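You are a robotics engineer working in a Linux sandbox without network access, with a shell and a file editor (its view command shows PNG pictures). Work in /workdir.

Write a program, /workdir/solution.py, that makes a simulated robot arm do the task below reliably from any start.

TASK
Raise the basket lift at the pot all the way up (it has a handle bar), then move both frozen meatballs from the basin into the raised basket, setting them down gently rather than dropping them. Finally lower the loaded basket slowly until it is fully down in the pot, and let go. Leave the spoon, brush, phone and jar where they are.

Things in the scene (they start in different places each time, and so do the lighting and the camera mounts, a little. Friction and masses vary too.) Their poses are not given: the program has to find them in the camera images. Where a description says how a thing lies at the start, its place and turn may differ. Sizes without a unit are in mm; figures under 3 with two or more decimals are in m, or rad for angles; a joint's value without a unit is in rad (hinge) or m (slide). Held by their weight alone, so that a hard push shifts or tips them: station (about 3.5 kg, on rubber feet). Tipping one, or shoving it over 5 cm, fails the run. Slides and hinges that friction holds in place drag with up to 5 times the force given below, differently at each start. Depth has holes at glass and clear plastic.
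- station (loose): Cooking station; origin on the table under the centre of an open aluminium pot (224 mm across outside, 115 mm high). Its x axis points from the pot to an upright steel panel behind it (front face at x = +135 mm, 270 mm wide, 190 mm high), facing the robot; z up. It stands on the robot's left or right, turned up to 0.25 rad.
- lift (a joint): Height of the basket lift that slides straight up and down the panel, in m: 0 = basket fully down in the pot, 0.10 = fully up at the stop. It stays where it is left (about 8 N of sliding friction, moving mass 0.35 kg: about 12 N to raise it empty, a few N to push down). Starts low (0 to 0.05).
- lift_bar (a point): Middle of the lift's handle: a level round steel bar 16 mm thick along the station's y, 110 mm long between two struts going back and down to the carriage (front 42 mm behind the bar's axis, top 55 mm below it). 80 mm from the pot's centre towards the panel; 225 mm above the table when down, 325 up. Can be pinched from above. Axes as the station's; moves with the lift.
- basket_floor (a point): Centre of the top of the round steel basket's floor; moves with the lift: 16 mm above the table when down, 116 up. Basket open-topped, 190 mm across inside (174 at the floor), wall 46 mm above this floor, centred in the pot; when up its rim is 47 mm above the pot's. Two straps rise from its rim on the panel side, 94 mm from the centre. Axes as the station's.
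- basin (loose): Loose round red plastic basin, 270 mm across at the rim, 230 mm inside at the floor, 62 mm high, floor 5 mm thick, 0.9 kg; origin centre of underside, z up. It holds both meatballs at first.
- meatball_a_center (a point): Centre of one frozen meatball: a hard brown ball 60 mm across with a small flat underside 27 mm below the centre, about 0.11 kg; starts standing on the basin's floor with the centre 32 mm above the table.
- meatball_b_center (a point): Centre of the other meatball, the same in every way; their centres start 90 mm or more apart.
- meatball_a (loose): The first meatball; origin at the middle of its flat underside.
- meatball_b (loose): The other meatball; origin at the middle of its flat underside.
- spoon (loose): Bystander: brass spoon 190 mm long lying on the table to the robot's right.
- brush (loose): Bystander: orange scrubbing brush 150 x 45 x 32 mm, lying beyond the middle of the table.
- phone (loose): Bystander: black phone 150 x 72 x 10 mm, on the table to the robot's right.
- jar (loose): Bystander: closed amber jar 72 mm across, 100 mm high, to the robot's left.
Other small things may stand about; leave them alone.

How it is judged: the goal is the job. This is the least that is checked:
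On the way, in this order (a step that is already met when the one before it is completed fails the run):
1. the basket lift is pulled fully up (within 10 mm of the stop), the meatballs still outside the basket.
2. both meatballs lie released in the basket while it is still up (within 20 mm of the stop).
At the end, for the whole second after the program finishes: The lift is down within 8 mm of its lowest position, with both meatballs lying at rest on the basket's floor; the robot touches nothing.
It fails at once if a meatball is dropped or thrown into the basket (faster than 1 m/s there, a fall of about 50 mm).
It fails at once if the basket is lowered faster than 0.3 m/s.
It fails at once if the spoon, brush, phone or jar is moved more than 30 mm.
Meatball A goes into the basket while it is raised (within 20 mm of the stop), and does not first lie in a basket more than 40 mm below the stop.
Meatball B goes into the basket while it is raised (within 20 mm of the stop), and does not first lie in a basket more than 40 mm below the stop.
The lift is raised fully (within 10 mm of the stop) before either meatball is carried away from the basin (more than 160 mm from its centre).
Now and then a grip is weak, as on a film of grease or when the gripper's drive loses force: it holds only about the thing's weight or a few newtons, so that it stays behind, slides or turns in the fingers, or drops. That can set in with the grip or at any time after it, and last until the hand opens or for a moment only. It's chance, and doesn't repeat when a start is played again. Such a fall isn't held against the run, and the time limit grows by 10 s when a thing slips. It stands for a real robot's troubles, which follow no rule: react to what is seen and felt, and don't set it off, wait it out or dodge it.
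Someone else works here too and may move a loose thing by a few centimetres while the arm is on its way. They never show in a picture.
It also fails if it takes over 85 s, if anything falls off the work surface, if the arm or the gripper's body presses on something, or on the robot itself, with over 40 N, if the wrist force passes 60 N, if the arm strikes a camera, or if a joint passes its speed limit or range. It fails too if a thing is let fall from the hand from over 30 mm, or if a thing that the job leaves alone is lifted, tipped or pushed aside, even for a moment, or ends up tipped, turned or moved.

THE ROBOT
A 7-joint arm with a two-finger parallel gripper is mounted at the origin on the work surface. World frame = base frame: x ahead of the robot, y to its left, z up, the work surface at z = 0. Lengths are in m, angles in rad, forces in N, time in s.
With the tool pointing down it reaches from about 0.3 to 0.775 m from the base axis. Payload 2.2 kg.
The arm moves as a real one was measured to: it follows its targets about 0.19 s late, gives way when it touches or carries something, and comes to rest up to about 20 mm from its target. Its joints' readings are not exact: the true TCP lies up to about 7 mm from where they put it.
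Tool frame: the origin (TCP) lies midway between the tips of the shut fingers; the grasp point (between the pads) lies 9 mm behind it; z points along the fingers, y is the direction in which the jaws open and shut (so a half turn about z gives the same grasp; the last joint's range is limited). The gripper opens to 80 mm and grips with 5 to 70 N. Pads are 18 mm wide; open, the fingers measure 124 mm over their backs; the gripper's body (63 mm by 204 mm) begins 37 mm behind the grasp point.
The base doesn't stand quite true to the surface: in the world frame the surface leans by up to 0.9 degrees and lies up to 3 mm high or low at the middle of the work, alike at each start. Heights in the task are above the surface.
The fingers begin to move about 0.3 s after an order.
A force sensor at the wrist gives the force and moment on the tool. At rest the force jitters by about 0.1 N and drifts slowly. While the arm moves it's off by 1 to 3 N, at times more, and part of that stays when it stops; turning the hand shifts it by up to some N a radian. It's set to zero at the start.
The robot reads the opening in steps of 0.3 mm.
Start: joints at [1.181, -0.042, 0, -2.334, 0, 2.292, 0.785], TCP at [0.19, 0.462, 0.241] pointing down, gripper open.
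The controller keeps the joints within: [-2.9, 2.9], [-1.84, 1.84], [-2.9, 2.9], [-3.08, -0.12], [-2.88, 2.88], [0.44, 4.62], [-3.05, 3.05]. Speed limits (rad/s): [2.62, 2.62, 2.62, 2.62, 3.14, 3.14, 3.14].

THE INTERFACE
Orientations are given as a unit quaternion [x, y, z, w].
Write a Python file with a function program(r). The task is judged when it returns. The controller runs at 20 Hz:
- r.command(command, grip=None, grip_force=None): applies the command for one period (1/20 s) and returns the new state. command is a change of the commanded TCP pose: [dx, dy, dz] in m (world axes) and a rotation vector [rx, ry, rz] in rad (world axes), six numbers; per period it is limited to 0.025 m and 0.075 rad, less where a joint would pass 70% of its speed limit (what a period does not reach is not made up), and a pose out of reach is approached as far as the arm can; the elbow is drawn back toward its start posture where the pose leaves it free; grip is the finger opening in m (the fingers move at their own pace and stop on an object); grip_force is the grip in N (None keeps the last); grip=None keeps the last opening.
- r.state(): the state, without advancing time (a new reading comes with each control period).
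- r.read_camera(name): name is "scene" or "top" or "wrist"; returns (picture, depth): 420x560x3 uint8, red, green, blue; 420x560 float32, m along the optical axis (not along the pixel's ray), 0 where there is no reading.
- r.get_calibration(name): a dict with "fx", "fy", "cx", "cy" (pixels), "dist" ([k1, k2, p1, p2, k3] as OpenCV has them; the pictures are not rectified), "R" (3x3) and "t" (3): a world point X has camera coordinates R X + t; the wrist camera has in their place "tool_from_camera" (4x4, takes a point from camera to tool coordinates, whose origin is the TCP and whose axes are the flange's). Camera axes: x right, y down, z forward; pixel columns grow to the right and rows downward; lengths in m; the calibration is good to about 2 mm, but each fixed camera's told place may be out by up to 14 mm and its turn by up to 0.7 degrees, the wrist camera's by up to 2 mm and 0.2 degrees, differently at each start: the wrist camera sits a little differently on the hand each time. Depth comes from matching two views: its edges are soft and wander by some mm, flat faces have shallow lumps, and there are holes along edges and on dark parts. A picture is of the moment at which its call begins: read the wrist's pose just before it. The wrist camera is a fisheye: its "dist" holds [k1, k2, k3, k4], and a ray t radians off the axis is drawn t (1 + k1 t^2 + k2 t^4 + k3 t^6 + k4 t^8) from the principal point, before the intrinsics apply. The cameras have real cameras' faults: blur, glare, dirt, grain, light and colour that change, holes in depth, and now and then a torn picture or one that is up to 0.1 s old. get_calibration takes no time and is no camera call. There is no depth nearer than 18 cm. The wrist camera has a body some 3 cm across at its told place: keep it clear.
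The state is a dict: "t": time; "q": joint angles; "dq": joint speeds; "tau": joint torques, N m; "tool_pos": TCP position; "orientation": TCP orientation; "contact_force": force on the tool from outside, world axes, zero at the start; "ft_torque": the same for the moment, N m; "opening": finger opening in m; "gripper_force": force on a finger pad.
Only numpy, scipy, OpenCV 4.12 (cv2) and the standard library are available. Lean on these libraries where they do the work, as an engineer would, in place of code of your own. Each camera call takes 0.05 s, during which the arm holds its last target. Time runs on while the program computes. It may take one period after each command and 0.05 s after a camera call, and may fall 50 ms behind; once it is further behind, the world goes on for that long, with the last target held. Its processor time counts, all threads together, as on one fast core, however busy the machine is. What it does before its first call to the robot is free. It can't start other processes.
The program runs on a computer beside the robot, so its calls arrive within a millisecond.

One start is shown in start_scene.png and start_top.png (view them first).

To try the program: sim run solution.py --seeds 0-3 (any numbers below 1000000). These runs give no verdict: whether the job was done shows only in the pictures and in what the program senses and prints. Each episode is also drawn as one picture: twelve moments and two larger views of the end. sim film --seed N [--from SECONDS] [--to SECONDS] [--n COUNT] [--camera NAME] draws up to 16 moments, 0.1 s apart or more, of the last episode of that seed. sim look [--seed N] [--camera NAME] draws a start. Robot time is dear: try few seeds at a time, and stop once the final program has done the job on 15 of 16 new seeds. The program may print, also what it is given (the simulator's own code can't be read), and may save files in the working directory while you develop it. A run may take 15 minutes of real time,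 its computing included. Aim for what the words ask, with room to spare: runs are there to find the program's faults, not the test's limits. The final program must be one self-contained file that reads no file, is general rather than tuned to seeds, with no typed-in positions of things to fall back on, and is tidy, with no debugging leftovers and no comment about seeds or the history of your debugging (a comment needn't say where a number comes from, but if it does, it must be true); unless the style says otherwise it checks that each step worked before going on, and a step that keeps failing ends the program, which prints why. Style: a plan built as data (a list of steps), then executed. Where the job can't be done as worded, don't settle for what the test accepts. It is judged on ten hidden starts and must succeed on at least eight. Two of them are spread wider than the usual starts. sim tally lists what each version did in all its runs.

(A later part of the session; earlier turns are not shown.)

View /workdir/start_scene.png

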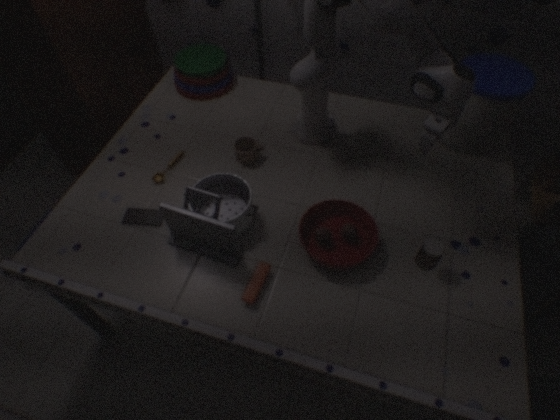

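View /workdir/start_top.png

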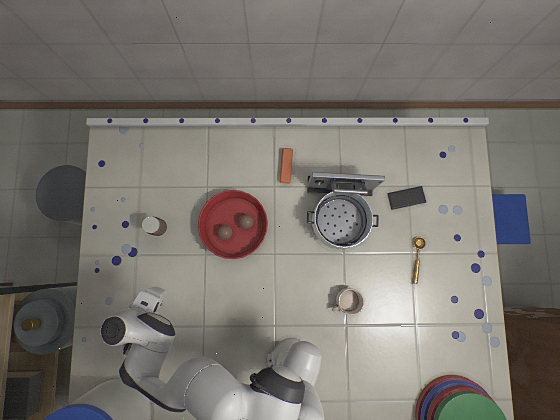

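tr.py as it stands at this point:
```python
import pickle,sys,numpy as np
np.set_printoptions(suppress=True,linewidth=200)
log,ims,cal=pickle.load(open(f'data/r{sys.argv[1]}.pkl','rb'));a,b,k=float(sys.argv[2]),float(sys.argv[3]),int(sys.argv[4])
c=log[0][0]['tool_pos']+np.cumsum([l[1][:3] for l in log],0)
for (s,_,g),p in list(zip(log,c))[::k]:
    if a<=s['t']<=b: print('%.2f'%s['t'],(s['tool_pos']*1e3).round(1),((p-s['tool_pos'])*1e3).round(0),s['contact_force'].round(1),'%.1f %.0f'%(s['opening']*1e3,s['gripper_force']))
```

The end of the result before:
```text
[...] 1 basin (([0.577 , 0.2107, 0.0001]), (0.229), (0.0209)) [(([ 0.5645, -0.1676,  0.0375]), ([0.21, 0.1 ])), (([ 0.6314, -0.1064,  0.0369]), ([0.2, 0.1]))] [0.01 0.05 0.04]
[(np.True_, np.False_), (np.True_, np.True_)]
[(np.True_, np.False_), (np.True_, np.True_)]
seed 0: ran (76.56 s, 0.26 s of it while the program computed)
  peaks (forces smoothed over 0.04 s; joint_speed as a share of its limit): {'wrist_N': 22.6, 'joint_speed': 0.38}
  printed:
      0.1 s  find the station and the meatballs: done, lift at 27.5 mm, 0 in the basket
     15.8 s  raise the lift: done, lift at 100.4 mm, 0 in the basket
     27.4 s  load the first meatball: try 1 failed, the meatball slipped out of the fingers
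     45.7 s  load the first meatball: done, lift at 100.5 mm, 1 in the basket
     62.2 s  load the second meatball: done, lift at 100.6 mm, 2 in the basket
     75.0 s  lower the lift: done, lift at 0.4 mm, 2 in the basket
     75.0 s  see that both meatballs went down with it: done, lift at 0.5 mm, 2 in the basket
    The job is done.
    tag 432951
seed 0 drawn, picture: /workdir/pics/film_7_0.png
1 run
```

View /workdir/pics/film_7_0.png

```bash
cd /workdir; python3 tr.py 432951 0 76 4
```

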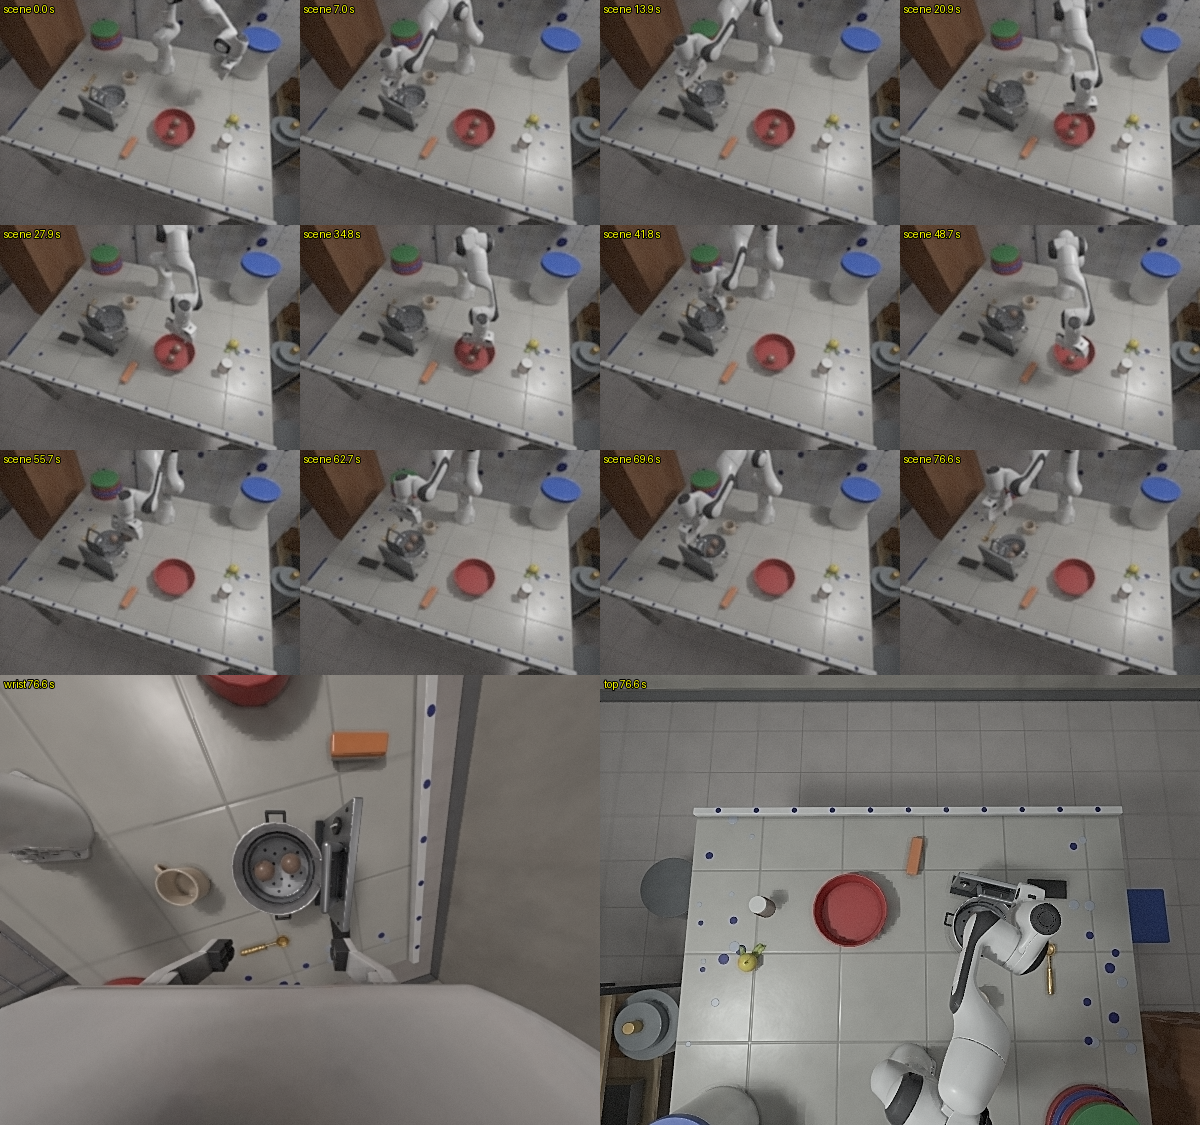

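```text
0.25 [190.  462.5 240. ] [-0. -0.  0.] [-0.1 -0.2  0. ] 80.6 0
0.45 [190.  462.5 240. ] [ 0. -0. 23.] [ 0.1 -0.2 -0.1] 80.6 0
0.65 [191.1 465.2 255.2] [-1. -3. 72.] [-0.6  1.5 -2.2] 80.6 0
0.85 [192.  467.4 316.8] [  4. -21.  63.] [ 0.4 -1.3  0.2] 80.6 0
1.05 [196.  451.2 376.2] [ 23. -61.  14.] [-1.5  1.6  1.9] 80.6 0
1.25 [225.4 401.8 392.8] [ 19. -76.  -3.] [-0.8  1.1  0.8] 80.6 0
1.45 [259.  334.6 390.5] [ 11. -74.  -1.] [ 0.1 -1.8 -0.3] 80.6 0
1.65 [285.3 265.8 390.6] [ 11. -70.  -1.] [0.3 1.4 2. ] 80.6 0
1.85 [309.8 197.4 391.4] [ 12. -67.  -1.] [ 1.  -0.3 -0.8] 80.6 0
2.05 [333.9 129.6 391.2] [ 14. -64.  -1.] [2.2 0.7 0.4] 80.6 0
2.25 [354.3  61.7 389.6] [ 20. -61.   0.] [1.1 0.1 1.7] 80.6 0
2.45 [370.7  -3.4 387.2] [ 29. -61.   3.] [-0.6  1.6 -0.9] 80.6 0
2.65 [390.9 -66.1 389. ] [ 35. -64.   1.] [0.3 0.1 0.5] 80.6 0
2.85 [ 414.5 -130.9  389.4] [ 37. -64.   1.] [ 0.5 -1.4  1.3] 80.6 0
3.05 [ 438.4 -193.2  388.8] [ 37. -62.   0.] [-0.7 -1.6  2. ] 80.6 0
3.25 [ 459.5 -248.7  388.1] [ 25. -28.  -2.] [ 0.1 -2.   0.7] 80.6 0
3.45 [ 472.8 -271.6  384.8] [11. -5.  1.] [-0.4 -0.8  0.7] 80.6 0
3.65 [ 478.6 -271.4  382.2] [ 6. -5.  4.] [-0.3  0.1 -0.5] 80.6 0
3.90 [ 478.2 -272.1  383.4] [ 8. -5. -0.] [-0.2 -0.4 -0.5] 80.6 0
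4.10 [ 479.6 -271.5  381.6] [ 27.  -7. -20.] [-0.7 -0.4  0.6] 80.6 0
4.30 [ 494.6 -269.3  365.7] [ 41. -11. -37.] [-0.6 -0.5  1.5] 80.6 0
4.50 [ 524.6 -270.3  334.3] [ 34. -11. -31.] [-0.1  0.4 -0.9] 80.6 0
4.70 [ 552.4 -274.5  301.2] [11. -8. -2.] [ 0.1 -1.4 -0.4] 80.6 0
4.90 [ 562.4 -279.2  288.4] [ 2. -5.  9.] [ 0.4 -0.1 -0.5] 80.6 0
5.10 [ 563.7 -282.7  290.3] [ 1. -2. -7.] [-0.6 -0.1  0. ] 80.6 0
5.30 [ 563.  -282.9  283.1] [  2.  -1. -19.] [ 0.4 -0.5  0.1] 80.6 0
5.50 [ 563.2 -281.8  266.2] [  2.  -2. -14.] [-1.2 -0.7  0.1] 80.6 0
5.70 [ 564.8 -281.7  251.7] [ 0. -2. -1.] [-0.3 -0.2 -0. ] 80.6 0
5.90 [ 565.8 -281.6  248.6] [-1. -2.  2.] [-0.2 -0.3  0.3] 80.6 0
6.10 [ 566.8 -283.1  247.8] [-4. -1.  3.] [-0.1  0.6  0.4] 80.6 0
6.30 [ 567.4 -284.9  246. ] [-7.  2.  6.] [-0.6 -0.4 -0. ] 80.6 0
6.50 [ 566.  -284.4  245.6] [-7.  3.  8.] [-0.7  0.1 -0.2] 80.6 0
6.70 [ 563.6 -282.7  248.2] [-6.  3.  7.] [0.5 0.1 0.4] 80.6 0
6.90 [ 562.3 -281.4  250.4] [-5.  1.  5.] [-0.7  0.1  0.7] 80.6 0
7.10 [ 561.8 -281.1  250.4] [-3.  0.  4.] [-0.3  0.4  0.2] 80.6 0
7.30 [ 561.8 -281.1  249.8] [-3.  0.  4.] [-0.2  0.2 -0.1] 80.6 0
7.50 [ 561.8 -281.   249.4] [-3.  0.  4.] [-0.2 -0.1 -0. ] 78.4 0
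7.70 [ 561.8 -281.1  249.1] [-3.  0.  5.] [-0.2  0.1 -0.1] 59.9 0
7.90 [ 561.9 -281.2  248.8] [-3.  0.  5.] [-0.2  0.4 -0.1] 39.7 0
8.10 [ 561.9 -281.2  248.5] [-3.  0.  5.] [0.2 0.5 0.2] 19.9 0
8.30 [ 562.8 -281.4  248.5] [-4.  1.  5.] [0.3 0.  0.4] 14.9 70
8.50 [ 562.8 -281.4  248.6] [-4.  1.  8.] [ 0.7 -0.1 -0.1] 14.9 70
8.70 [ 562.8 -281.4  248.6] [-4.  1. 14.] [ 1.5 -0.7 -2.4] 14.9 70
8.90 [ 562.8 -281.4  248.8] [-4.  1. 22.] [ 2.2 -1.3 -6.1] 14.9 70
9.10 [ 562.8 -281.4  248.9] [-4.  1. 30.] [ 3.2 -1.8 -9.6] 14.9 70
9.30 [ 562.9 -281.4  249. ] [-3.  1. 38.] [  2.7  -2.  -12.9] 14.9 70
9.50 [ 562.9 -281.5  249.3] [-3.  1. 46.] [  1.8  -1.8 -15.7] 14.9 70
9.70 [ 562.9 -281.5  253.3] [-2.  2. 49.] [  1.5  -1.6 -16. ] 14.9 70
9.90 [ 562.8 -281.4  261.5] [-2.  2. 49.] [  0.4  -1.1 -16.2] 14.9 70
10.10 [ 562.8 -281.3  270.2] [-2.  2. 49.] [  1.6  -1.5 -15.8] 14.9 70
10.30 [ 562.8 -281.3  278.1] [-2.  2. 49.] [  1.   -1.9 -15.4] 14.9 70
10.50 [ 562.7 -281.2  285.9] [-2.  2. 49.] [  0.9  -1.6 -15.2] 14.9 70
10.70 [ 562.7 -281.1  293.9] [-2.  2. 49.] [  1.3  -1.8 -15. ] 14.9 70
10.90 [ 562.7 -281.1  301.9] [-2.  2. 49.] [  0.8  -1.7 -15.9] 14.9 70
11.10 [ 562.6 -281.   309.8] [-2.  2. 47.] [ -0.   -2.1 -16.1] 14.9 70
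11.30 [ 562.6 -281.   316.4] [-2.  2. 44.] [ -0.6  -1.7 -15.3] 14.9 70
11.50 [ 562.6 -280.9  320.2] [-2.  2. 44.] [ -0.4  -1.2 -16.6] 14.9 70
11.70 [ 562.5 -280.9  322.3] [-2.  2. 44.] [  1.2  -2.  -18.7] 14.9 70
11.90 [ 562.5 -280.9  322.3] [-2.  2. 47.] [  1.4  -2.  -19.6] 14.9 70
12.10 [ 562.5 -280.9  322.4] [-2.  2. 50.] [  2.3  -2.6 -21.9] 14.9 70
12.30 [ 562.5 -280.9  322.4] [ 0.  1. 40.] [  2.4  -2.2 -21. ] 14.9 70
12.50 [ 562.5 -280.9  322.2] [ 2. -1. 31.] [  1.9  -1.6 -16. ] 14.9 70
12.70 [ 562.4 -280.9  322. ] [ 3. -2. 22.] [  1.1  -0.9 -11.8] 14.9 70
12.90 [ 562.4 -280.9  321.9] [ 4. -3. 15.] [ 0.5 -0.3 -8.1] 14.9 70
13.10 [ 562.5 -280.9  321.8] [ 4. -3. 10.] [ 0.1 -0.1 -6. ] 14.9 70
13.30 [ 562.4 -281.   321.8] [ 4. -3. 10.] [-0.3 -0.2 -5.2] 14.9 70
13.50 [ 563.1 -281.1  322.6] [ 4. -3.  9.] [-0.5  0.3 -0.3] 21.0 0
13.70 [ 564.8 -281.3  325. ] [ 2. -3.  7.] [-0.1 -0.  -0.1] 40.3 0
13.90 [ 565.  -281.3  325.1] [ 2. -3.  7.] [-0.3 -0.1 -0. ] 60.4 0
14.10 [ 564.9 -281.4  325.2] [ 2. -2.  7.] [-0.4  0.1  0.2] 78.4 0
14.30 [ 564.9 -281.4  325.2] [ 2. -2.  7.] [-0.2  0.2 -0. ] 80.0 0
14.50 [ 564.9 -281.4  325.2] [ 2. -2. 12.] [-0.3  0.3 -0.1] 80.0 0
14.70 [ 567.8 -282.8  331.7] [-10.  -0.  49.] [ 0.1  0.2 -2. ] 80.0 0
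14.90 [ 564.3 -285.7  368.8] [-49.   5.  61.] [-1.1 -0.7 -3. ] 80.0 0
15.10 [ 534.5 -290.7  428.7] [-53.  12.  31.] [-0.4  1.9  2.4] 80.0 0
15.30 [ 493.8 -288.1  466.9] [-17.   9.  -4.] [-2.6 -0.1  0.8] 80.0 0
15.50 [ 479.2 -281.3  469. ] [-2.  3. -8.] [-0.5  0.1  0.9] 80.0 0
15.70 [ 477.2 -279.5  461.6] [ 0.  1. -1.] [-0.1  0.1 -0.2] 80.0 0
15.95 [ 476.9 -279.1  460.5] [ 1.  3. -0.] [-0.1  0.3  0. ] 80.0 0
16.15 [ 478.  -276.7  459.7] [ 4. 35. -4.] [-0.2 -1.  -0.3] 80.0 0
16.35 [ 488.5 -244.2  452.1] [ 2. 69. -6.] [ 0.1 -3.4 -0.3] 80.0 0
16.55 [ 502.8 -171.5  442.7] [-4. 65. -6.] [-1.7 -0.  -0.8] 80.0 0
16.75 [509.7 -95.8 434.6] [-3. 58. -7.] [-1.4  0.3  0.7] 80.0 0
16.95 [513.2 -26.4 425.7] [ 2. 58. -8.] [-0.6 -1.8 -0.6] 80.0 0
17.15 [513.1  42.1 416.7] [11. 58. -8.] [-1.8  1.5  2.4] 80.0 0
17.35 [514.1 109.5 405.3] [18. 58. -7.] [-2.  -0.9 -1.8] 80.0 0
17.55 [520.2 173.4 393.7] [ 17.  35. -30.] [-1.3  2.3 -1.7] 80.0 0
17.75 [526.2 210.7 359.9] [ 12.   2. -63.] [-2.1  0.1  1.1] 80.0 0
17.95 [535.8 216.3 294.9] [  2.  -4. -68.] [-1.9  3.   2.3] 80.0 0
18.15 [537.5 212.3 222.1] [  0.   0. -44.] [-3.7 -1.3 -1.7] 80.0 0
18.35 [535.4 211.5 172.4] [ 2.  1. -2.] [-1.1 -0.9 -0.5] 80.0 0
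18.55 [535.3 212.4 163.1] [2. 0. 8.] [-1.7 -0.7  0.5] 80.0 0
18.80 [535.6 212.9 163.7] [ 2. -0. 17.] [-1.7 -0.4 -0.3] 80.0 0
19.00 [538.  214.  171.9] [-1.  2. 29.] [-2.1 -2.5 -1. ] 80.0 0
19.20 [539.8 217.5 190.4] [-3.  4. 13.] [-2.7 -1.4  1.8] 80.0 0
19.40 [538.3 221.1 196.5] [-2.  6.  6.] [-1.5 -2.  -1.8] 80.0 0
19.60 [535.9 225.8 196.6] [-1.  7.  5.] [-0.8 -1.2 -1.1] 80.0 0
19.80 [533.5 230.8 196. ] [  1.   5. -16.] [-2.3 -1.4  0.4] 80.0 0
20.00 [529.1 233.7 182.3] [  6.   2. -14.] [-1.  -1.9 -0.5] 80.0 0
20.20 [527.6 235.  166.8] [7. 1. 2.] [-1.5 -2.5 -0.1] 80.0 0
20.45 [528.  234.3 164.5] [8. 1. 4.] [-1.4 -2.1  0.2] 80.0 0
20.65 [529.2 234.  164.5] [ 8.  1. -2.] [-1.2 -2.1 -0.1] 80.0 0
20.85 [533.1 231.3 162.2] [  2.   2. -17.] [-1.1 -2.6  1.7] 80.0 0
21.05 [533.6 229.9 146.2] [ -3.   1. -21.] [-2.3 -1.9  0.4] 80.0 0
21.25 [528.7 229.2 123. ] [ -5.  -1. -18.] [ 0.5 -1.6  0.6] 80.0 0
21.45 [522.7 227.5 102.5] [ -3.  -1. -11.] [-2.  -2.   0.1] 80.0 0
21.65 [518.5 225.9  89.9] [ 0. -0.  0.] [-2.   0.  -0.4] 80.0 0
21.90 [518.2 225.1  88.2] [0. 0. 2.] [-1.7 -1.   0.4] 80.0 0
22.10 [518.6 224.6  88.2] [-1.  1. -5.] [-1.6 -1.1  0.7] 80.0 0
22.30 [517.5 224.3  84. ] [  0.   1. -15.] [-1.4 -0.4  0.4] 80.0 0
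22.50 [515.8 223.9  70.7] [  2.   1. -16.] [-2.2 -1.2  0.8] 80.0 0
22.70 [513.9 223.   54.2] [  4.   2. -14.] [-1.8 -0.6  0.7] 80.0 0
22.90 [511.7 222.1  39.3] [ 8.  4. -9.] [-1.9 -0.4  0.1] 80.0 0
23.10 [511.5 221.9  29.8] [10.  4. -1.] [-2.3 -0.7 -0. ] 80.0 0
23.30 [513.9 222.9  28.3] [7. 3. 1.] [-1.7 -0.9  0.4] 80.0 0
23.50 [515.1 223.5  29. ] [ 8.  3. -0.] [-1.7 -0.6 -0.2] 80.0 0
23.70 [516.2 223.9  29.5] [ 6.  3. -1.] [-2.  -1.3  0.3] 80.0 0
23.90 [516.4 224.1  29.3] [ 6.  3. -0.] [-1.7 -1.1  0. ] 73.7 0
24.10 [516.4 224.   29.3] [ 6.  3. -0.] [-1.9 -1.4  0. ] 58.5 35
24.30 [516.4 224.   29.3] [ 6.  3. -0.] [-1.8 -1.5  0.1] 58.8 14
24.50 [516.4 224.   29.3] [6. 3. 6.] [-1.9 -1.5 -0.7] 59.1 13
24.70 [518.1 224.8  30.5] [ 5.  2. 25.] [-2.5 -1.2 -1.6] 59.1 13
24.90 [523.3 227.   43.2] [-1. -0. 49.] [-2.  -0.5 -2.4] 58.0 13
25.10 [527.9 228.6  80.2] [-5. -2. 12.] [-2.  -0.6 -0.2] 22.1 0
25.30 [527.5 228.6  94.6] [ -5.  -2. -23.] [-1.6 -1.9  1.9] 0.6 0
25.50 [520.  225.5  73.9] [ 3.  1. -2.] [-1.1 -1.3 -0.9] 0.6 0
25.70 [518.8 224.9  68.3] [4. 2. 4.] [-1.8 -1.3  0.7] 16.3 0
25.90 [519.  224.9  68.4] [4. 2. 3.] [-1.7 -0.9  0.3] 36.2 0
26.10 [519.  224.9  68.4] [4. 2. 3.] [-1.7 -1.2  0.5] 56.0 0
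26.30 [519.  224.9  68.4] [4. 2. 3.] [-1.6 -1.   0.1] 75.9 0
26.50 [519.  224.9  68.4] [4. 2. 3.] [-1.7 -1.1  0.4] 80.0 0
26.70 [519.  224.9  68.4] [4. 2. 5.] [-1.6 -1.   0.3] 80.0 0
26.90 [519.3 225.   68.8] [ 3.  2. 26.] [-2.2 -1.3 -0.6] 80.0 0
27.10 [524.4 227.1  83.8] [-2. -0. 53.] [-0.1 -1.  -1.5] 80.0 0
27.30 [527.7 228.2 123.8] [-5. -1. 35.] [-0.4 -1.5 -1.7] 80.0 0
27.50 [528.  228.3 155.2] [-5. -1.  5.] [-1.4 -0.2  2.3] 80.0 0
27.70 [527.6 228.2 158.7] [-5. -2. 20.] [-1.7 -1.1 -0.4] 80.0 0
27.90 [526.7 226.2 167.2] [ 0. -5. 32.] [-0.7 -2.3 -1.3] 80.0 0
28.10 [530.6 220.7 189.6] [ 3. -7. 10.] [-0.6 -0.9  1. ] 80.0 0
28.30 [534.7 211.8 194.7] [  3.  -4. -11.] [-2.2  0.3  0.8] 80.0 0
28.50 [534.8 205.1 184.8] [  3.   2. -18.] [-2.9 -1.6  0.4] 80.0 0
28.70 [534.4 204.4 167.2] [ 4.  3. -1.] [-1.  -0.4  0.4] 80.0 0
28.95 [534.3 204.2 162.8] [4. 3. 3.] [-1.4 -0.2  0.1] 80.0 0
29.15 [534.6 204.4 163.1] [ 4.  3. 20.] [-1.3 -0.8 -0.2] 80.0 0
29.35 [540.1 207.5 173.4] [ 1.  5. 26.] [-1.4 -0.3  0.9] 80.0 0
29.55 [542.2 215.2 190.9] [2. 3. 9.] [-1.3  0.7 -0.6] 80.0 0
29.75 [542.  222.  195.5] [5. 2. 5.] [-1.9  0.9  0.6] 80.0 0
29.95 [542.2 226.4 197.5] [8. 4. 3.] [-1.5 -0.3 -1.2] 80.0 0
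30.15 [544.4 232.  198. ] [ 9.  4. -5.] [-3.  -1.9  0.9] 80.0 0
30.35 [545.1 235.9 190.1] [  9.   2. -20.] [-1.1 -1.4 -0.8] 80.0 0
30.55 [543.5 235.7 170. ] [10.  2. -4.] [-1.6 -2.8 -0.4] 80.0 0
30.75 [544.4 236.3 161.3] [10.  1.  5.] [-2.1 -1.4 -0.2] 80.0 0
31.00 [546.3 237.  162.9] [8. 1. 8.] [-1.8 -1.9  0.3] 80.0 0
31.20 [549.6 238.3 166.5] [ 4. -2. 28.] [-1.8 -1.6 -0.3] 80.0 0
31.40 [555.5 236.4 182. ] [-3. -5. 18.] [-2.4 -2.3  0.6] 80.0 0
31.60 [557.6 230.9 193.5] [-6. -5.  7.] [-2.1 -2.5  0.9] 80.0 0
31.80 [558.6 227.1 193.8] [-8. -6.  6.] [-0.9 -0.8 -0.2] 80.0 0
32.00 [557.8 222.2 191.5] [-8. -5. -6.] [-1.7 -0.9  0.2] 80.0 0
32.20 [551.6 216.8 182.3] [ -2.  -1. -16.] [-1.5 -0.9  0.1] 80.0 0
32.40 [547.9 215.  168.2] [ 1.  1. -2.] [-1.6 -0.3 -0.2] 80.0 0
32.65 [547.9 214.9 164.4] [1. 1. 2.] [-1.4 -1.   0. ] 80.0 0
32.85 [547.9 214.9 164.4] [-2.  2. -4.] [-1.8 -0.9  0.2] 80.0 0
33.05 [545.4 216.7 160.3] [ -5.   3. -17.] [-1.  -0.6  0.6] 80.0 0
33.25 [537.8 222.1 143.9] [ -3.   0. -21.] [ 0.8 -0.1  0.2] 80.0 0
33.45 [531.6 224.6 122.5] [ -1.   0. -19.] [-2.1  0.4  0.1] 80.0 0
33.65 [527.3 226.  102.7] [  0.   1. -12.] [ 0.4 -1.9  0.7] 80.0 0
33.85 [524.7 227.3  89.4] [ 2. -0.  0.] [-0.4 -2.7  0.3] 80.0 0
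34.10 [524.5 227.7  87. ] [ 3. -1.  2.] [-1.5 -1.7  0.3] 80.0 0
34.30 [524.8 227.8  87.2] [ 2. -1. -2.] [-1.6 -1.8 -0.1] 80.0 0
34.50 [525.  228.1  85.5] [  2.  -1. -13.] [-1.3 -1.5  0.9] 80.0 0
34.70 [524.  228.2  74.4] [  3.  -1. -16.] [-1.7 -2.   0.5] 80.0 0
34.90 [522.1 228.1  58. ] [  5.  -1. -15.] [-2.8 -0.4  0.3] 80.0 0
35.10 [520.3 226.6  42.5] [  8.   1. -11.] [-0.6 -2.4  0.4] 80.0 0
35.30 [519.2 225.6  31.2] [10.  2. -2.] [-3.  -1.9  1.1] 80.0 0
35.50 [520.9 226.5  28. ] [9. 1. 1.] [-1.7 -2.   0.4] 80.0 0
35.70 [522.4 227.2  28.8] [9. 1. 0.] [-1.9 -1.8 -0. ] 80.0 0
35.90 [523.6 227.4  29.4] [ 8.  1. -0.] [-1.8 -1.9  0.5] 80.0 0
36.10 [524.1 227.6  29.4] [ 8.  1. -0.] [-1.7 -1.8  0.4] 77.8 0
36.30 [524.1 227.6  29.2] [ 8.  1. -0.] [-1.7 -1.6  0.3] 59.3 0
36.50 [524.2 227.6  29.3] [ 7.  1. -0.] [-1.8 -1.5  0.6] 58.2 35
36.70 [524.2 227.6  29.3] [7. 1. 3.] [-2.  -1.6  0.4] 58.2 35
36.90 [525.1 227.7  29.8] [ 7.  1. 20.] [-1.7 -1.8 -1.2] 58.2 35
37.10 [530.  229.4  37.8] [ 2. -1. 44.] [-1.4 -2.7 -1.6] 58.2 35
37.30 [534.4 230.5  66.6] [-3. -2. 58.] [-1.2 -2.5 -2.9] 58.2 35
37.50 [537.  230.7 113.5] [-5. -2. 56.] [-1.1 -3.5 -1.9] 58.2 35
37.70 [536.  229.9 161.2] [-4. -1. 52.] [-0.3 -2.5 -0.8] 58.2 35
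37.90 [534.5 228.8 205.3] [ -4. -12.  41.] [-2.7 -2.5  1.9] 58.2 35
38.10 [534.7 217.7 239.1] [-10. -39.  18.] [-1.1 -1.   2. ] 58.2 35
38.30 [534.4 182.2 250.9] [-15. -47.  12.] [-1.3 -0.2 -1. ] 58.2 35
38.50 [527.6 134.8 254.6] [-14. -43.  13.] [-2.3 -2.3 -0.6] 58.2 35
38.70 [521.   90.6 260.8] [-13. -42.  13.] [ 0.1 -1.6 -2.2] 58.2 35
38.90 [514.1  47.1 267. ] [-12. -41.  12.] [-2.4 -2.5 -0.1] 58.2 35
39.10 [507.    3.2 272.8] [-11. -41.  12.] [-2.2 -0.5 -1.5] 58.2 35
39.30 [499.7 -40.5 278.8] [ -9. -40.  12.] [-2.  -1.2 -1.3] 58.2 35
39.50 [493.6 -84.7 284.4] [ -9. -39.  12.] [-2.9 -1.1 -1.6] 58.2 35
39.70 [ 484.5 -128.2  287.4] [ -5. -39.  14.] [ 0.4 -0.9 -1.4] 58.2 35
39.90 [ 475.8 -170.9  292.5] [ -2. -40.  15.] [-0.2 -1.1 -0.6] 58.2 35
40.10 [ 467.2 -212.1  301.6] [  1. -36.  10.] [-2.9 -1.9 -1.2] 58.2 35
40.30 [ 460.9 -246.4  307.8] [  6. -12.   6.] [-2.7 -0.8 -1.4] 58.2 35
40.50 [ 460.7 -258.   307.8] [ 7. -0.  6.] [-1.3 -1.9 -1.2] 58.2 35
40.70 [ 462.9 -256.2  306.5] [ 4. -2.  7.] [-1.4 -1.7 -1.1] 58.2 35
40.95 [ 463.3 -255.6  306.7] [ 3. -2.  3.] [-2.  -1.3 -1.4] 58.2 35
41.15 [ 462.7 -256.1  304.1] [ -3.   1. -23.] [-2.  -1.2  0.2] 58.2 35
41.35 [ 456.8 -253.5  280. ] [ -6.   2. -41.] [-1.  -1.1 -0.8] 58.2 35
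41.55 [ 448.3 -249.9  236.5] [ -1.  -1. -26.] [-2.4 -2.  -0.7] 58.2 35
41.75 [ 443.7 -248.9  205.9] [ 4. -3.  1.] [-1.5 -0.5 -2.3] 58.2 35
41.95 [ 443.9 -249.9  201. ] [ 2. -3.  4.] [-1.5 -1.7 -1.1] 58.2 35
42.15 [ 444.1 -251.4  200.7] [ 1. -2. -8.] [-1.2 -1.3 -0.8] 58.2 35
42.35 [ 442.2 -251.4  192.4] [  2.  -2. -14.] [-1.  -1.7 -1.5] 58.2 35
42.55 [ 440.7 -251.   177.6] [  3.  -3. -12.] [-2.3 -1.5 -1.1] 58.2 35
42.75 [ 440.4 -251.2  163.8] [ 3. -3. -4.] [-1.7 -1.  -1.9] 58.2 35
42.95 [ 440.4 -251.8  156.4] [ 3. -3. -1.] [-1.6 -0.8 -1.4] 58.2 35
43.15 [ 440.7 -252.2  153.4] [ 3. -2. -1.] [-1.4 -1.  -1.3] 58.2 35
43.35 [ 441.  -252.5  150.5] [ 2. -2. -1.] [-1.7 -0.8 -1. ] 58.2 35
43.55 [ 441.1 -252.6  147.7] [ 2. -2.  1.] [-1.8 -1.  -1.6] 58.2 35
43.75 [ 441.1 -252.5  146.7] [ 2. -2.  2.] [-2.1 -1.1 -1.3] 58.2 35
43.95 [ 441.4 -252.6  146.8] [ 2. -2.  2.] [-1.8 -1.2  0. ] 64.6 0
44.15 [ 441.6 -252.7  147. ] [ 1. -2.  2.] [-1.5 -1.3 -0.1] 73.7 0
44.35 [ 441.7 -252.6  146.9] [ 1. -2.  2.] [-1.9 -1.3 -0.3] 74.0 0
44.55 [ 441.7 -252.6  146.9] [ 2. -2. 17.] [-1.6 -1.4 -0.3] 74.0 0
44.75 [ 444.3 -253.7  154.8] [ 0. -0. 49.] [-2.  -1.4 -3.1] 74.0 0
44.95 [ 448.8 -254.6  190.3] [ 0.  1. 57.] [-0.7 -0.6 -3.1] 74.0 0
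45.15 [ 453.4 -254.7  240.5] [ 5. -1. 49.] [-3.8 -2.5  0.8] 74.0 0
45.35 [ 460.2 -254.   284.9] [ 4. -2. 28.] [-0.7 -2.1  0.6] 74.0 0
45.55 [ 465.4 -254.4  308.2] [-0. -2.  7.] [-2.2 -2.2  0.3] 74.0 0
45.80 [ 465.6 -254.9  309.8] [-1. -1.  6.] [-1.8 -1.4 -0. ] 74.0 0
46.00 [ 465.4 -255.   310.1] [-0. -1. 28.] [-1.7 -1.4 -1. ] 76.2 0
46.20 [ 467.4 -254.7  328.5] [ 4. 16. 55.] [-1.1 -3.1 -2.1] 80.0 0
46.40 [ 476.  -236.3  372.8] [18. 55. 19.] [-1.4 -1.2  0.2] 80.0 0
46.60 [ 497.  -176.8  389.3] [22. 61.  3.] [ 1.1 -4.   1.4] 80.0 0
46.80 [ 518.2 -104.3  388. ] [25. 54.  4.] [-4.  -0.4  1. ] 80.0 0
47.00 [538.4 -39.3 388.5] [30. 54.  4.] [-2.3 -0.5 -1.4] 80.0 0
47.20 [560.4  23.9 389.2] [33. 56.  3.] [-0.6 -2.  -2.2] 80.0 0
47.40 [583.1  87.8 389.7] [35. 58.  2.] [-0.2  0.   0.3] 80.0 0
47.60 [606.1 150.4 389.3] [ 30.  42. -17.] [-1.3 -1.7  0.7] 80.0 0
47.80 [623.2 194.6 365.7] [ 16.   5. -56.] [-0.8  0.4  1.2] 80.0 0
48.00 [635.  202.5 305.2] [  4.  -3. -66.] [-1.4  0.9  1.8] 80.0 0
48.20 [639.9 198.9 231.7] [ -1.   0. -50.] [ 0.8 -1.9 -1.9] 80.0 0
48.40 [637.7 198.7 174.3] [ 1.  0. -6.] [-0.6 -0.1 -1.8] 80.0 0
48.60 [637.3 199.4 159.3] [ 2. -0.  9.] [-1.4 -1.7  0.2] 80.0 0
48.85 [638.  199.4 160.8] [-0.  1.  6.] [-1.7 -1.2 -0.1] 80.0 0
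49.05 [638.1 199.6 160.2] [-6.  2. -7.] [-1.  -1.9  0.5] 80.0 0
49.25 [633.1 201.6 151. ] [ -8.   2. -17.] [-1.9 -1.   0.2] 80.0 0
49.45 [624.8 203.6 132.7] [ -6.   2. -19.] [-1.1 -1.7  1.4] 80.0 0
49.65 [617.8 205.2 111.6] [ -4.   2. -15.] [-2.2  0.1  0.5] 80.0 0
49.85 [612.9 206.5  94.2] [ 0.  2. -2.] [-1.8 -0.6 -0.9] 80.0 0
50.05 [612.  206.9  88.9] [1. 1. 3.] [-1.3 -0.7 -0.2] 80.0 0
50.30 [612.1 207.1  88.8] [1. 1. 0.] [-1.3 -1.1 -0.1] 80.0 0
50.50 [612.4 207.3  87.9] [  1.   1. -10.] [-1.8 -1.3  0.5] 80.0 0
50.70 [612.  207.5  78.7] [  2.   1. -16.] [-1.6 -0.4  1. ] 80.0 0
50.90 [610.5 207.2  62.2] [  4.   1. -14.] [-3.3 -0.8 -0.2] 80.0 0
51.10 [608.5 206.6  46.1] [  6.   2. -11.] [-2.3 -1.1 -0.8] 80.0 0
51.30 [606.9 206.2  33.5] [10.  3. -3.] [-1.3 -1.3  1.3] 80.0 0
51.50 [608.  206.6  28.7] [9. 3. 2.] [-1.6 -0.8 -0.3] 80.0 0
51.70 [609.9 207.2  29.4] [9. 2. 1.] [-1.8 -1.4  0.4] 80.0 0
51.90 [611.2 207.6  30. ] [ 9.  2. -0.] [-2.  -1.1 -0.2] 80.0 0
52.10 [612.5 207.6  29.7] [7. 2. 0.] [-1.5 -1.  -0.2] 80.0 0
52.30 [612.9 207.6  29.2] [7. 2. 1.] [-1.8 -1.6 -0.2] 73.7 0
52.50 [613.  207.8  29.2] [7. 2. 1.] [-1.9 -1.3 -0.1] 58.2 35
52.70 [613.  207.8  29.1] [7. 2. 1.] [-2.2 -1.4  0.2] 58.2 35
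52.90 [613.1 207.8  29.2] [7. 2. 7.] [-1.9 -1.5 -1. ] 58.2 35
53.10 [615.  208.6  30.8] [ 5.  1. 26.] [-2.3 -0.9 -1. ] 58.2 35
53.30 [620.5 210.3  43.8] [-1. -1. 49.] [-2.2 -1.5 -2.1] 58.2 35
53.50 [624.2 211.1  79. ] [-4. -2. 58.] [-3.8 -2.1 -2. ] 58.2 35
53.70 [625.3 211.4 127.5] [-5. -2. 53.] [-1.2  0.9 -1. ] 58.2 35
53.90 [623.9 210.9 174.3] [-4. -2. 50.] [-2.2 -0.9 -0.9] 58.2 35
54.10 [622.6 208.8 216.7] [ -9. -18.  35.] [-0.6 -2.6 -1.3] 58.2 35
54.30 [622.1 192.7 245.2] [-21. -42.  14.] [ 0.3 -0.2  0.4] 58.2 35
54.50 [611.5 152.4 252.2] [-24. -43.  12.] [-1.8 -0.2 -1.9] 58.2 35
54.70 [598.6 106.8 256.8] [-25. -39.  13.] [-2.4 -0.5  0.1] 58.2 35
54.90 [583.8  64.6 262.8] [-24. -38.  13.] [-1.4 -2.8 -1.4] 58.2 35
55.10 [568.6  22.9 269. ] [-22. -38.  12.] [-1.9 -2.  -1.7] 58.2 35
55.30 [553.2 -19.3 274.8] [-20. -37.  12.] [-1.6 -3.3 -0.7] 58.2 35
55.50 [537.7 -61.7 280.8] [-18. -36.  12.] [-1.6 -1.5  0.8] 58.2 35
55.70 [ 523.7 -104.1  286.6] [-17. -35.  12.] [-1.2 -1.8 -2.5] 58.2 35
55.90 [ 510.3 -146.5  292. ] [-18. -34.  12.] [-0.5 -0.7 -0.9] 58.2 35
56.10 [ 496.5 -188.4  296.7] [-17. -34.  13.] [-0.8 -2.3 -1.2] 58.2 35
56.30 [ 479.6 -227.5  299.3] [ -9. -22.  14.] [-2.4 -1.8 -3.8] 58.2 35
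56.50 [ 468.7 -252.   302.8] [ 1. -0. 11.] [-1.9 -2.7 -0.7] 58.2 35
56.75 [ 468.1 -253.9  304. ] [ 1.  2. 10.] [-1.2 -1.7 -0.6] 58.2 35
56.95 [ 469.2 -251.8  304.2] [ 5.  1. -4.] [-2.1 -1.2 -0.9] 58.2 35
57.15 [ 470.9 -248.5  297.1] [ 16.   1. -35.] [-2.3 -0.5 -0.1] 58.2 35
57.35 [ 482.  -243.3  264.7] [ 24.  -4. -39.] [-2.1 -2.1 -1.3] 58.2 35
57.55 [ 497.5 -240.5  223.2] [ 28. -12. -14.] [-2.  -2.  -0.4] 58.2 35
57.75 [ 513.6 -244.8  202. ] [15. -9.  6.] [-1.5 -0.9 -1.9] 58.2 35
57.95 [ 520.4 -249.6  200.1] [ 9. -7.  5.] [-1.4 -1.4 -1.3] 58.2 35
58.15 [ 521.2 -252.6  200.9] [ 8. -5. -7.] [-2.3 -0.8  0.1] 58.2 35
58.35 [ 522.8 -254.7  192.7] [  6.  -3. -13.] [-0.8 -0.7  1. ] 58.2 35
58.55 [ 524.5 -255.9  177.3] [  3.  -2. -11.] [-2.9 -0.7 -0.3] 58.2 35
58.75 [ 524.6 -256.3  162.8] [ 2. -1. -3.] [-2.1 -1.7 -0.9] 58.2 35
58.95 [ 524.  -256.3  155.9] [ 1. -1.  1.] [-1.5 -1.2 -1.5] 58.2 35
59.15 [ 523.  -255.9  153.4] [ 1. -1. -1.] [-1.5 -1.5 -0.7] 58.2 35
59.35 [ 521.9 -255.2  150.5] [ 1. -1. -1.] [-2.  -1.1 -0.8] 58.2 35
59.55 [ 521.2 -254.8  147.6] [ 2. -2.  2.] [-1.9 -1.4 -1.2] 58.2 35
59.75 [ 521.1 -254.6  146.8] [ 2. -2.  3.] [-1.5 -1.  -1. ] 58.2 35
59.95 [ 521.4 -254.7  146.9] [ 2. -2.  3.] [-1.8 -1.2 -0.3] 64.3 0
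60.15 [ 521.7 -254.6  146.9] [ 1. -2.  2.] [-1.2 -1.1 -0.1] 73.7 0
60.35 [ 521.8 -254.5  147. ] [ 1. -2.  3.] [-1.4 -1.2 -0. ] 74.0 0
60.55 [ 521.9 -254.4  146.9] [ 1. -2. 17.] [-1.5 -1.4 -0.2] 74.0 0
60.75 [ 524.2 -255.2  154.9] [-7.  2. 46.] [-0.8 -1.5 -1.1] 74.0 0
60.95 [ 523.3 -255.   187.8] [-29.   6.  48.] [ 0.7 -1.  -0.3] 74.0 0
61.15 [ 508.4 -254.2  229.9] [-30.   3.  46.] [-1.2 -0.4 -0.9] 74.0 0
61.35 [ 489.8 -254.7  272.4] [-23.   0.  36.] [-1.4  0.3  1.1] 74.0 0
61.55 [ 476.4 -255.5  306.4] [-12.   0.   9.] [-1.6 -1.5 -0.1] 74.0 0
61.75 [ 472.2 -254.9  315.3] [-8. -0.  0.] [-1.4 -1.1  0.1] 74.0 0
61.95 [ 470.7 -254.   312.7] [-6. -1.  3.] [-1.3 -1.  -0.1] 74.0 0
62.15 [ 470.4 -253.9  312.4] [-6. -1.  3.] [-1.4 -1.4 -0. ] 78.7 0
62.45 [ 470.3 -254.3  312.4] [-6. -1.  5.] [-1.5 -0.9  0. ] 80.0 0
62.65 [ 469.9 -254.3  313.1] [-5. -1. 38.] [-1.4 -1.2 -1.1] 80.0 0
62.85 [ 469.1 -254.4  339.9] [-3. -2. 54.] [-1.3 -3.2 -1.6] 80.0 0
63.05 [ 468.3 -257.1  386.8] [ 1. -3. 21.] [-4.  -0.3  2.5] 80.0 0
63.25 [ 468.9 -259.   405.2] [ 3. -5. 13.] [-1.4 -0.8 -1. ] 80.0 0
63.45 [ 469.7 -261.1  414. ] [ 5. -6. 15.] [-1.8  1.5  1.5] 80.0 0
63.65 [ 471.7 -264.5  424.9] [ 6. -6. 15.] [-0.5 -0.6 -1.4] 80.0 0
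63.85 [ 474.6 -268.4  435.7] [ 7. -6. 14.] [-0.5 -0.1 -2. ] 80.0 0
64.05 [ 477.7 -272.3  446.2] [ 6. -5. 13.] [-1.   0.5  1.1] 80.0 0
64.25 [ 480.5 -275.6  455. ] [ 4. -2.  7.] [-1.5  0.5  0.5] 80.0 0
64.45 [ 482.  -277.2  457.7] [ 2. -1.  4.] [-0.4 -0.2 -0.1] 80.0 0
64.70 [ 482.6 -277.6  457. ] [ 7. -1. -1.] [0.  0.2 0.3] 80.0 0
64.90 [ 486.6 -277.6  451.4] [ 28.  -2. -22.] [-0.9  0.3  0.7] 80.0 0
65.10 [ 506.7 -276.3  428.1] [ 37.  -6. -30.] [-1.8  0.3 -0.8] 80.0 0
65.30 [ 536.4 -277.6  393.7] [ 27.  -6. -16.] [ 1.3 -0.8  0.7] 80.0 0
65.50 [ 559.  -280.7  368.5] [ 6. -3.  7.] [ 1.6 -0.7  0.2] 80.0 0
65.70 [ 564.6 -283.3  365.5] [ 1. -1.  6.] [ 0.2  0.  -0.1] 80.0 0
65.90 [ 564.1 -283.3  366.8] [  1.  -0. -12.] [-0.3  0.1  0.8] 80.0 0
66.10 [ 564.7 -282.5  354.4] [ -1.  -1. -20.] [0.4 0.5 0.3] 80.0 0
66.30 [ 563.8 -281.8  334.4] [-0. -2. -8.] [-0.5  0.4 -1.4] 80.0 0
66.50 [ 564.  -282.4  324.1] [-1. -1.  1.] [-0.   0.1 -0.6] 80.0 0
66.70 [ 564.2 -282.6  323.5] [-1. -1.  2.] [-0.2 -0.   0.3] 80.0 0
66.90 [ 564.2 -282.7  323.5] [-1. -1.  2.] [-0.1  0.   0. ] 77.8 0
67.10 [ 564.2 -282.8  323.5] [-1. -1.  2.] [ 0.   0.1 -0.1] 59.3 0
67.30 [ 564.2 -282.9  323.5] [-1. -1.  2.] [-0.2  0.1  0.2] 39.5 0
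67.50 [ 564.1 -282.9  323.5] [-1. -1.  2.] [-10.2   3.1   3.5] 19.3 5
67.70 [ 562.  -282.4  323.2] [ 2. -1.  2.] [-1.4  0.4  0.8] 14.9 70
67.90 [ 562.  -282.4  323.2] [ 2. -1. -0.] [-1.4  0.8  1.2] 14.9 70
68.10 [ 562.  -282.4  323.1] [ 1. -1. -7.] [-2.7  1.4  3.4] 14.9 70
68.30 [ 562.  -282.4  322.6] [  1.  -1. -14.] [-4.4  2.   6.7] 14.6 70
68.50 [ 562.  -282.5  317.9] [  0.  -2. -18.] [-2.4  2.1  7.5] 14.9 70
68.70 [ 562.  -282.5  311.6] [  0.  -2. -19.] [-0.5  1.   6.7] 14.9 70
68.90 [ 562.1 -282.5  305.2] [ -0.  -2. -21.] [-0.8  0.9  6.6] 14.9 70
69.10 [ 562.1 -282.6  297.2] [ -0.  -2. -21.] [-0.5  1.   7.3] 14.9 70
69.30 [ 562.1 -282.7  288.9] [ -0.  -2. -21.] [-0.3  1.   6.4] 14.9 70
69.50 [ 562.2 -282.7  280.8] [ -0.  -2. -21.] [0.3 1.6 6.4] 14.9 70
69.70 [ 562.2 -282.7  272.8] [ -0.  -2. -21.] [0.2 0.9 7.6] 14.9 70
69.90 [ 562.2 -282.8  264.8] [ -0.  -2. -21.] [0.9 1.3 7.9] 14.9 70
70.10 [ 562.2 -282.9  256.8] [ -0.  -2. -20.] [0.4 1.2 6.5] 14.9 70
70.30 [ 562.3 -282.9  248.7] [ -1.  -3. -20.] [-0.5  1.   7.1] 14.9 70
70.50 [ 562.3 -283.   240.7] [ -1.  -3. -20.] [-0.4  2.1  7.2] 14.9 70
70.70 [ 562.3 -283.   232.8] [ -1.  -3. -18.] [-0.7  1.7  6.8] 14.9 70
70.90 [ 562.3 -283.1  226.5] [ -1.  -3. -15.] [0.4 1.5 6.2] 14.9 70
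71.10 [ 562.4 -283.2  223.1] [ -1.  -3. -15.] [-2.1  2.1  9.6] 14.9 70
71.30 [ 562.4 -283.1  223. ] [ -1.  -3. -18.] [-1.7  2.2 10.1] 14.9 70
71.50 [ 562.4 -283.1  223. ] [ -1.  -3. -21.] [-2.5  2.7 12.4] 14.6 70
71.70 [ 562.4 -283.1  223. ] [ -2.  -2. -16.] [-3.1  2.7 13.6] 14.6 70
71.90 [ 562.4 -283.1  223.1] [-4. -0. -8.] [-2.5  2.1  9.5] 14.9 70
72.10 [ 562.4 -283.1  223.2] [-5.  1. -2.] [-1.1  1.1  6. ] 14.9 70
72.30 [ 562.4 -283.1  223.3] [-6.  2.  1.] [-0.5  0.6  3.8] 14.9 70
72.50 [ 562.4 -283.1  223.3] [-6.  2.  2.] [0.1 0.4 2.5] 14.9 70
72.70 [ 562.4 -283.1  223.3] [-6.  2.  2.] [-0.2  0.4  2.4] 14.9 70
72.90 [ 560.9 -283.   221.8] [-4.  2.  4.] [-0.4  0.4 -0.2] 30.4 0
73.10 [ 560.4 -283.   221.2] [-4.  2.  5.] [0.  0.3 0.2] 50.5 0
73.30 [ 560.4 -282.9  221.2] [-4.  2.  5.] [-0.1  0.1  0.2] 70.4 0
73.50 [ 560.4 -282.9  221.2] [-4.  2.  5.] [-0.1  0.1  0.1] 79.8 0
73.70 [ 560.4 -282.9  221.2] [-4.  2.  5.] [-0.2  0.4  0.2] 80.0 0
73.90 [ 560.5 -282.9  221.6] [-5.  2. 27.] [ 0.  -0.1 -0.5] 80.0 0
74.10 [ 561.  -284.2  239. ] [-26.   2.  66.] [ 1.4  0.5 -1.2] 80.0 0
74.30 [ 550.1 -289.9  295.2] [-55.   6.  54.] [ 1.8  0.6 -1.5] 80.0 0
74.50 [ 514.2 -294.8  350.3] [-33.  11.  12.] [-2.2  1.1  1.9] 80.0 0
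74.70 [ 487.6 -289.7  368.6] [-6.  6. -6.] [-0.5  1.2  1.2] 80.0 0
74.90 [ 482.  -286.4  363.5] [-1.  2. -1.] [-0.1  0.6 -0.3] 80.0 0
```

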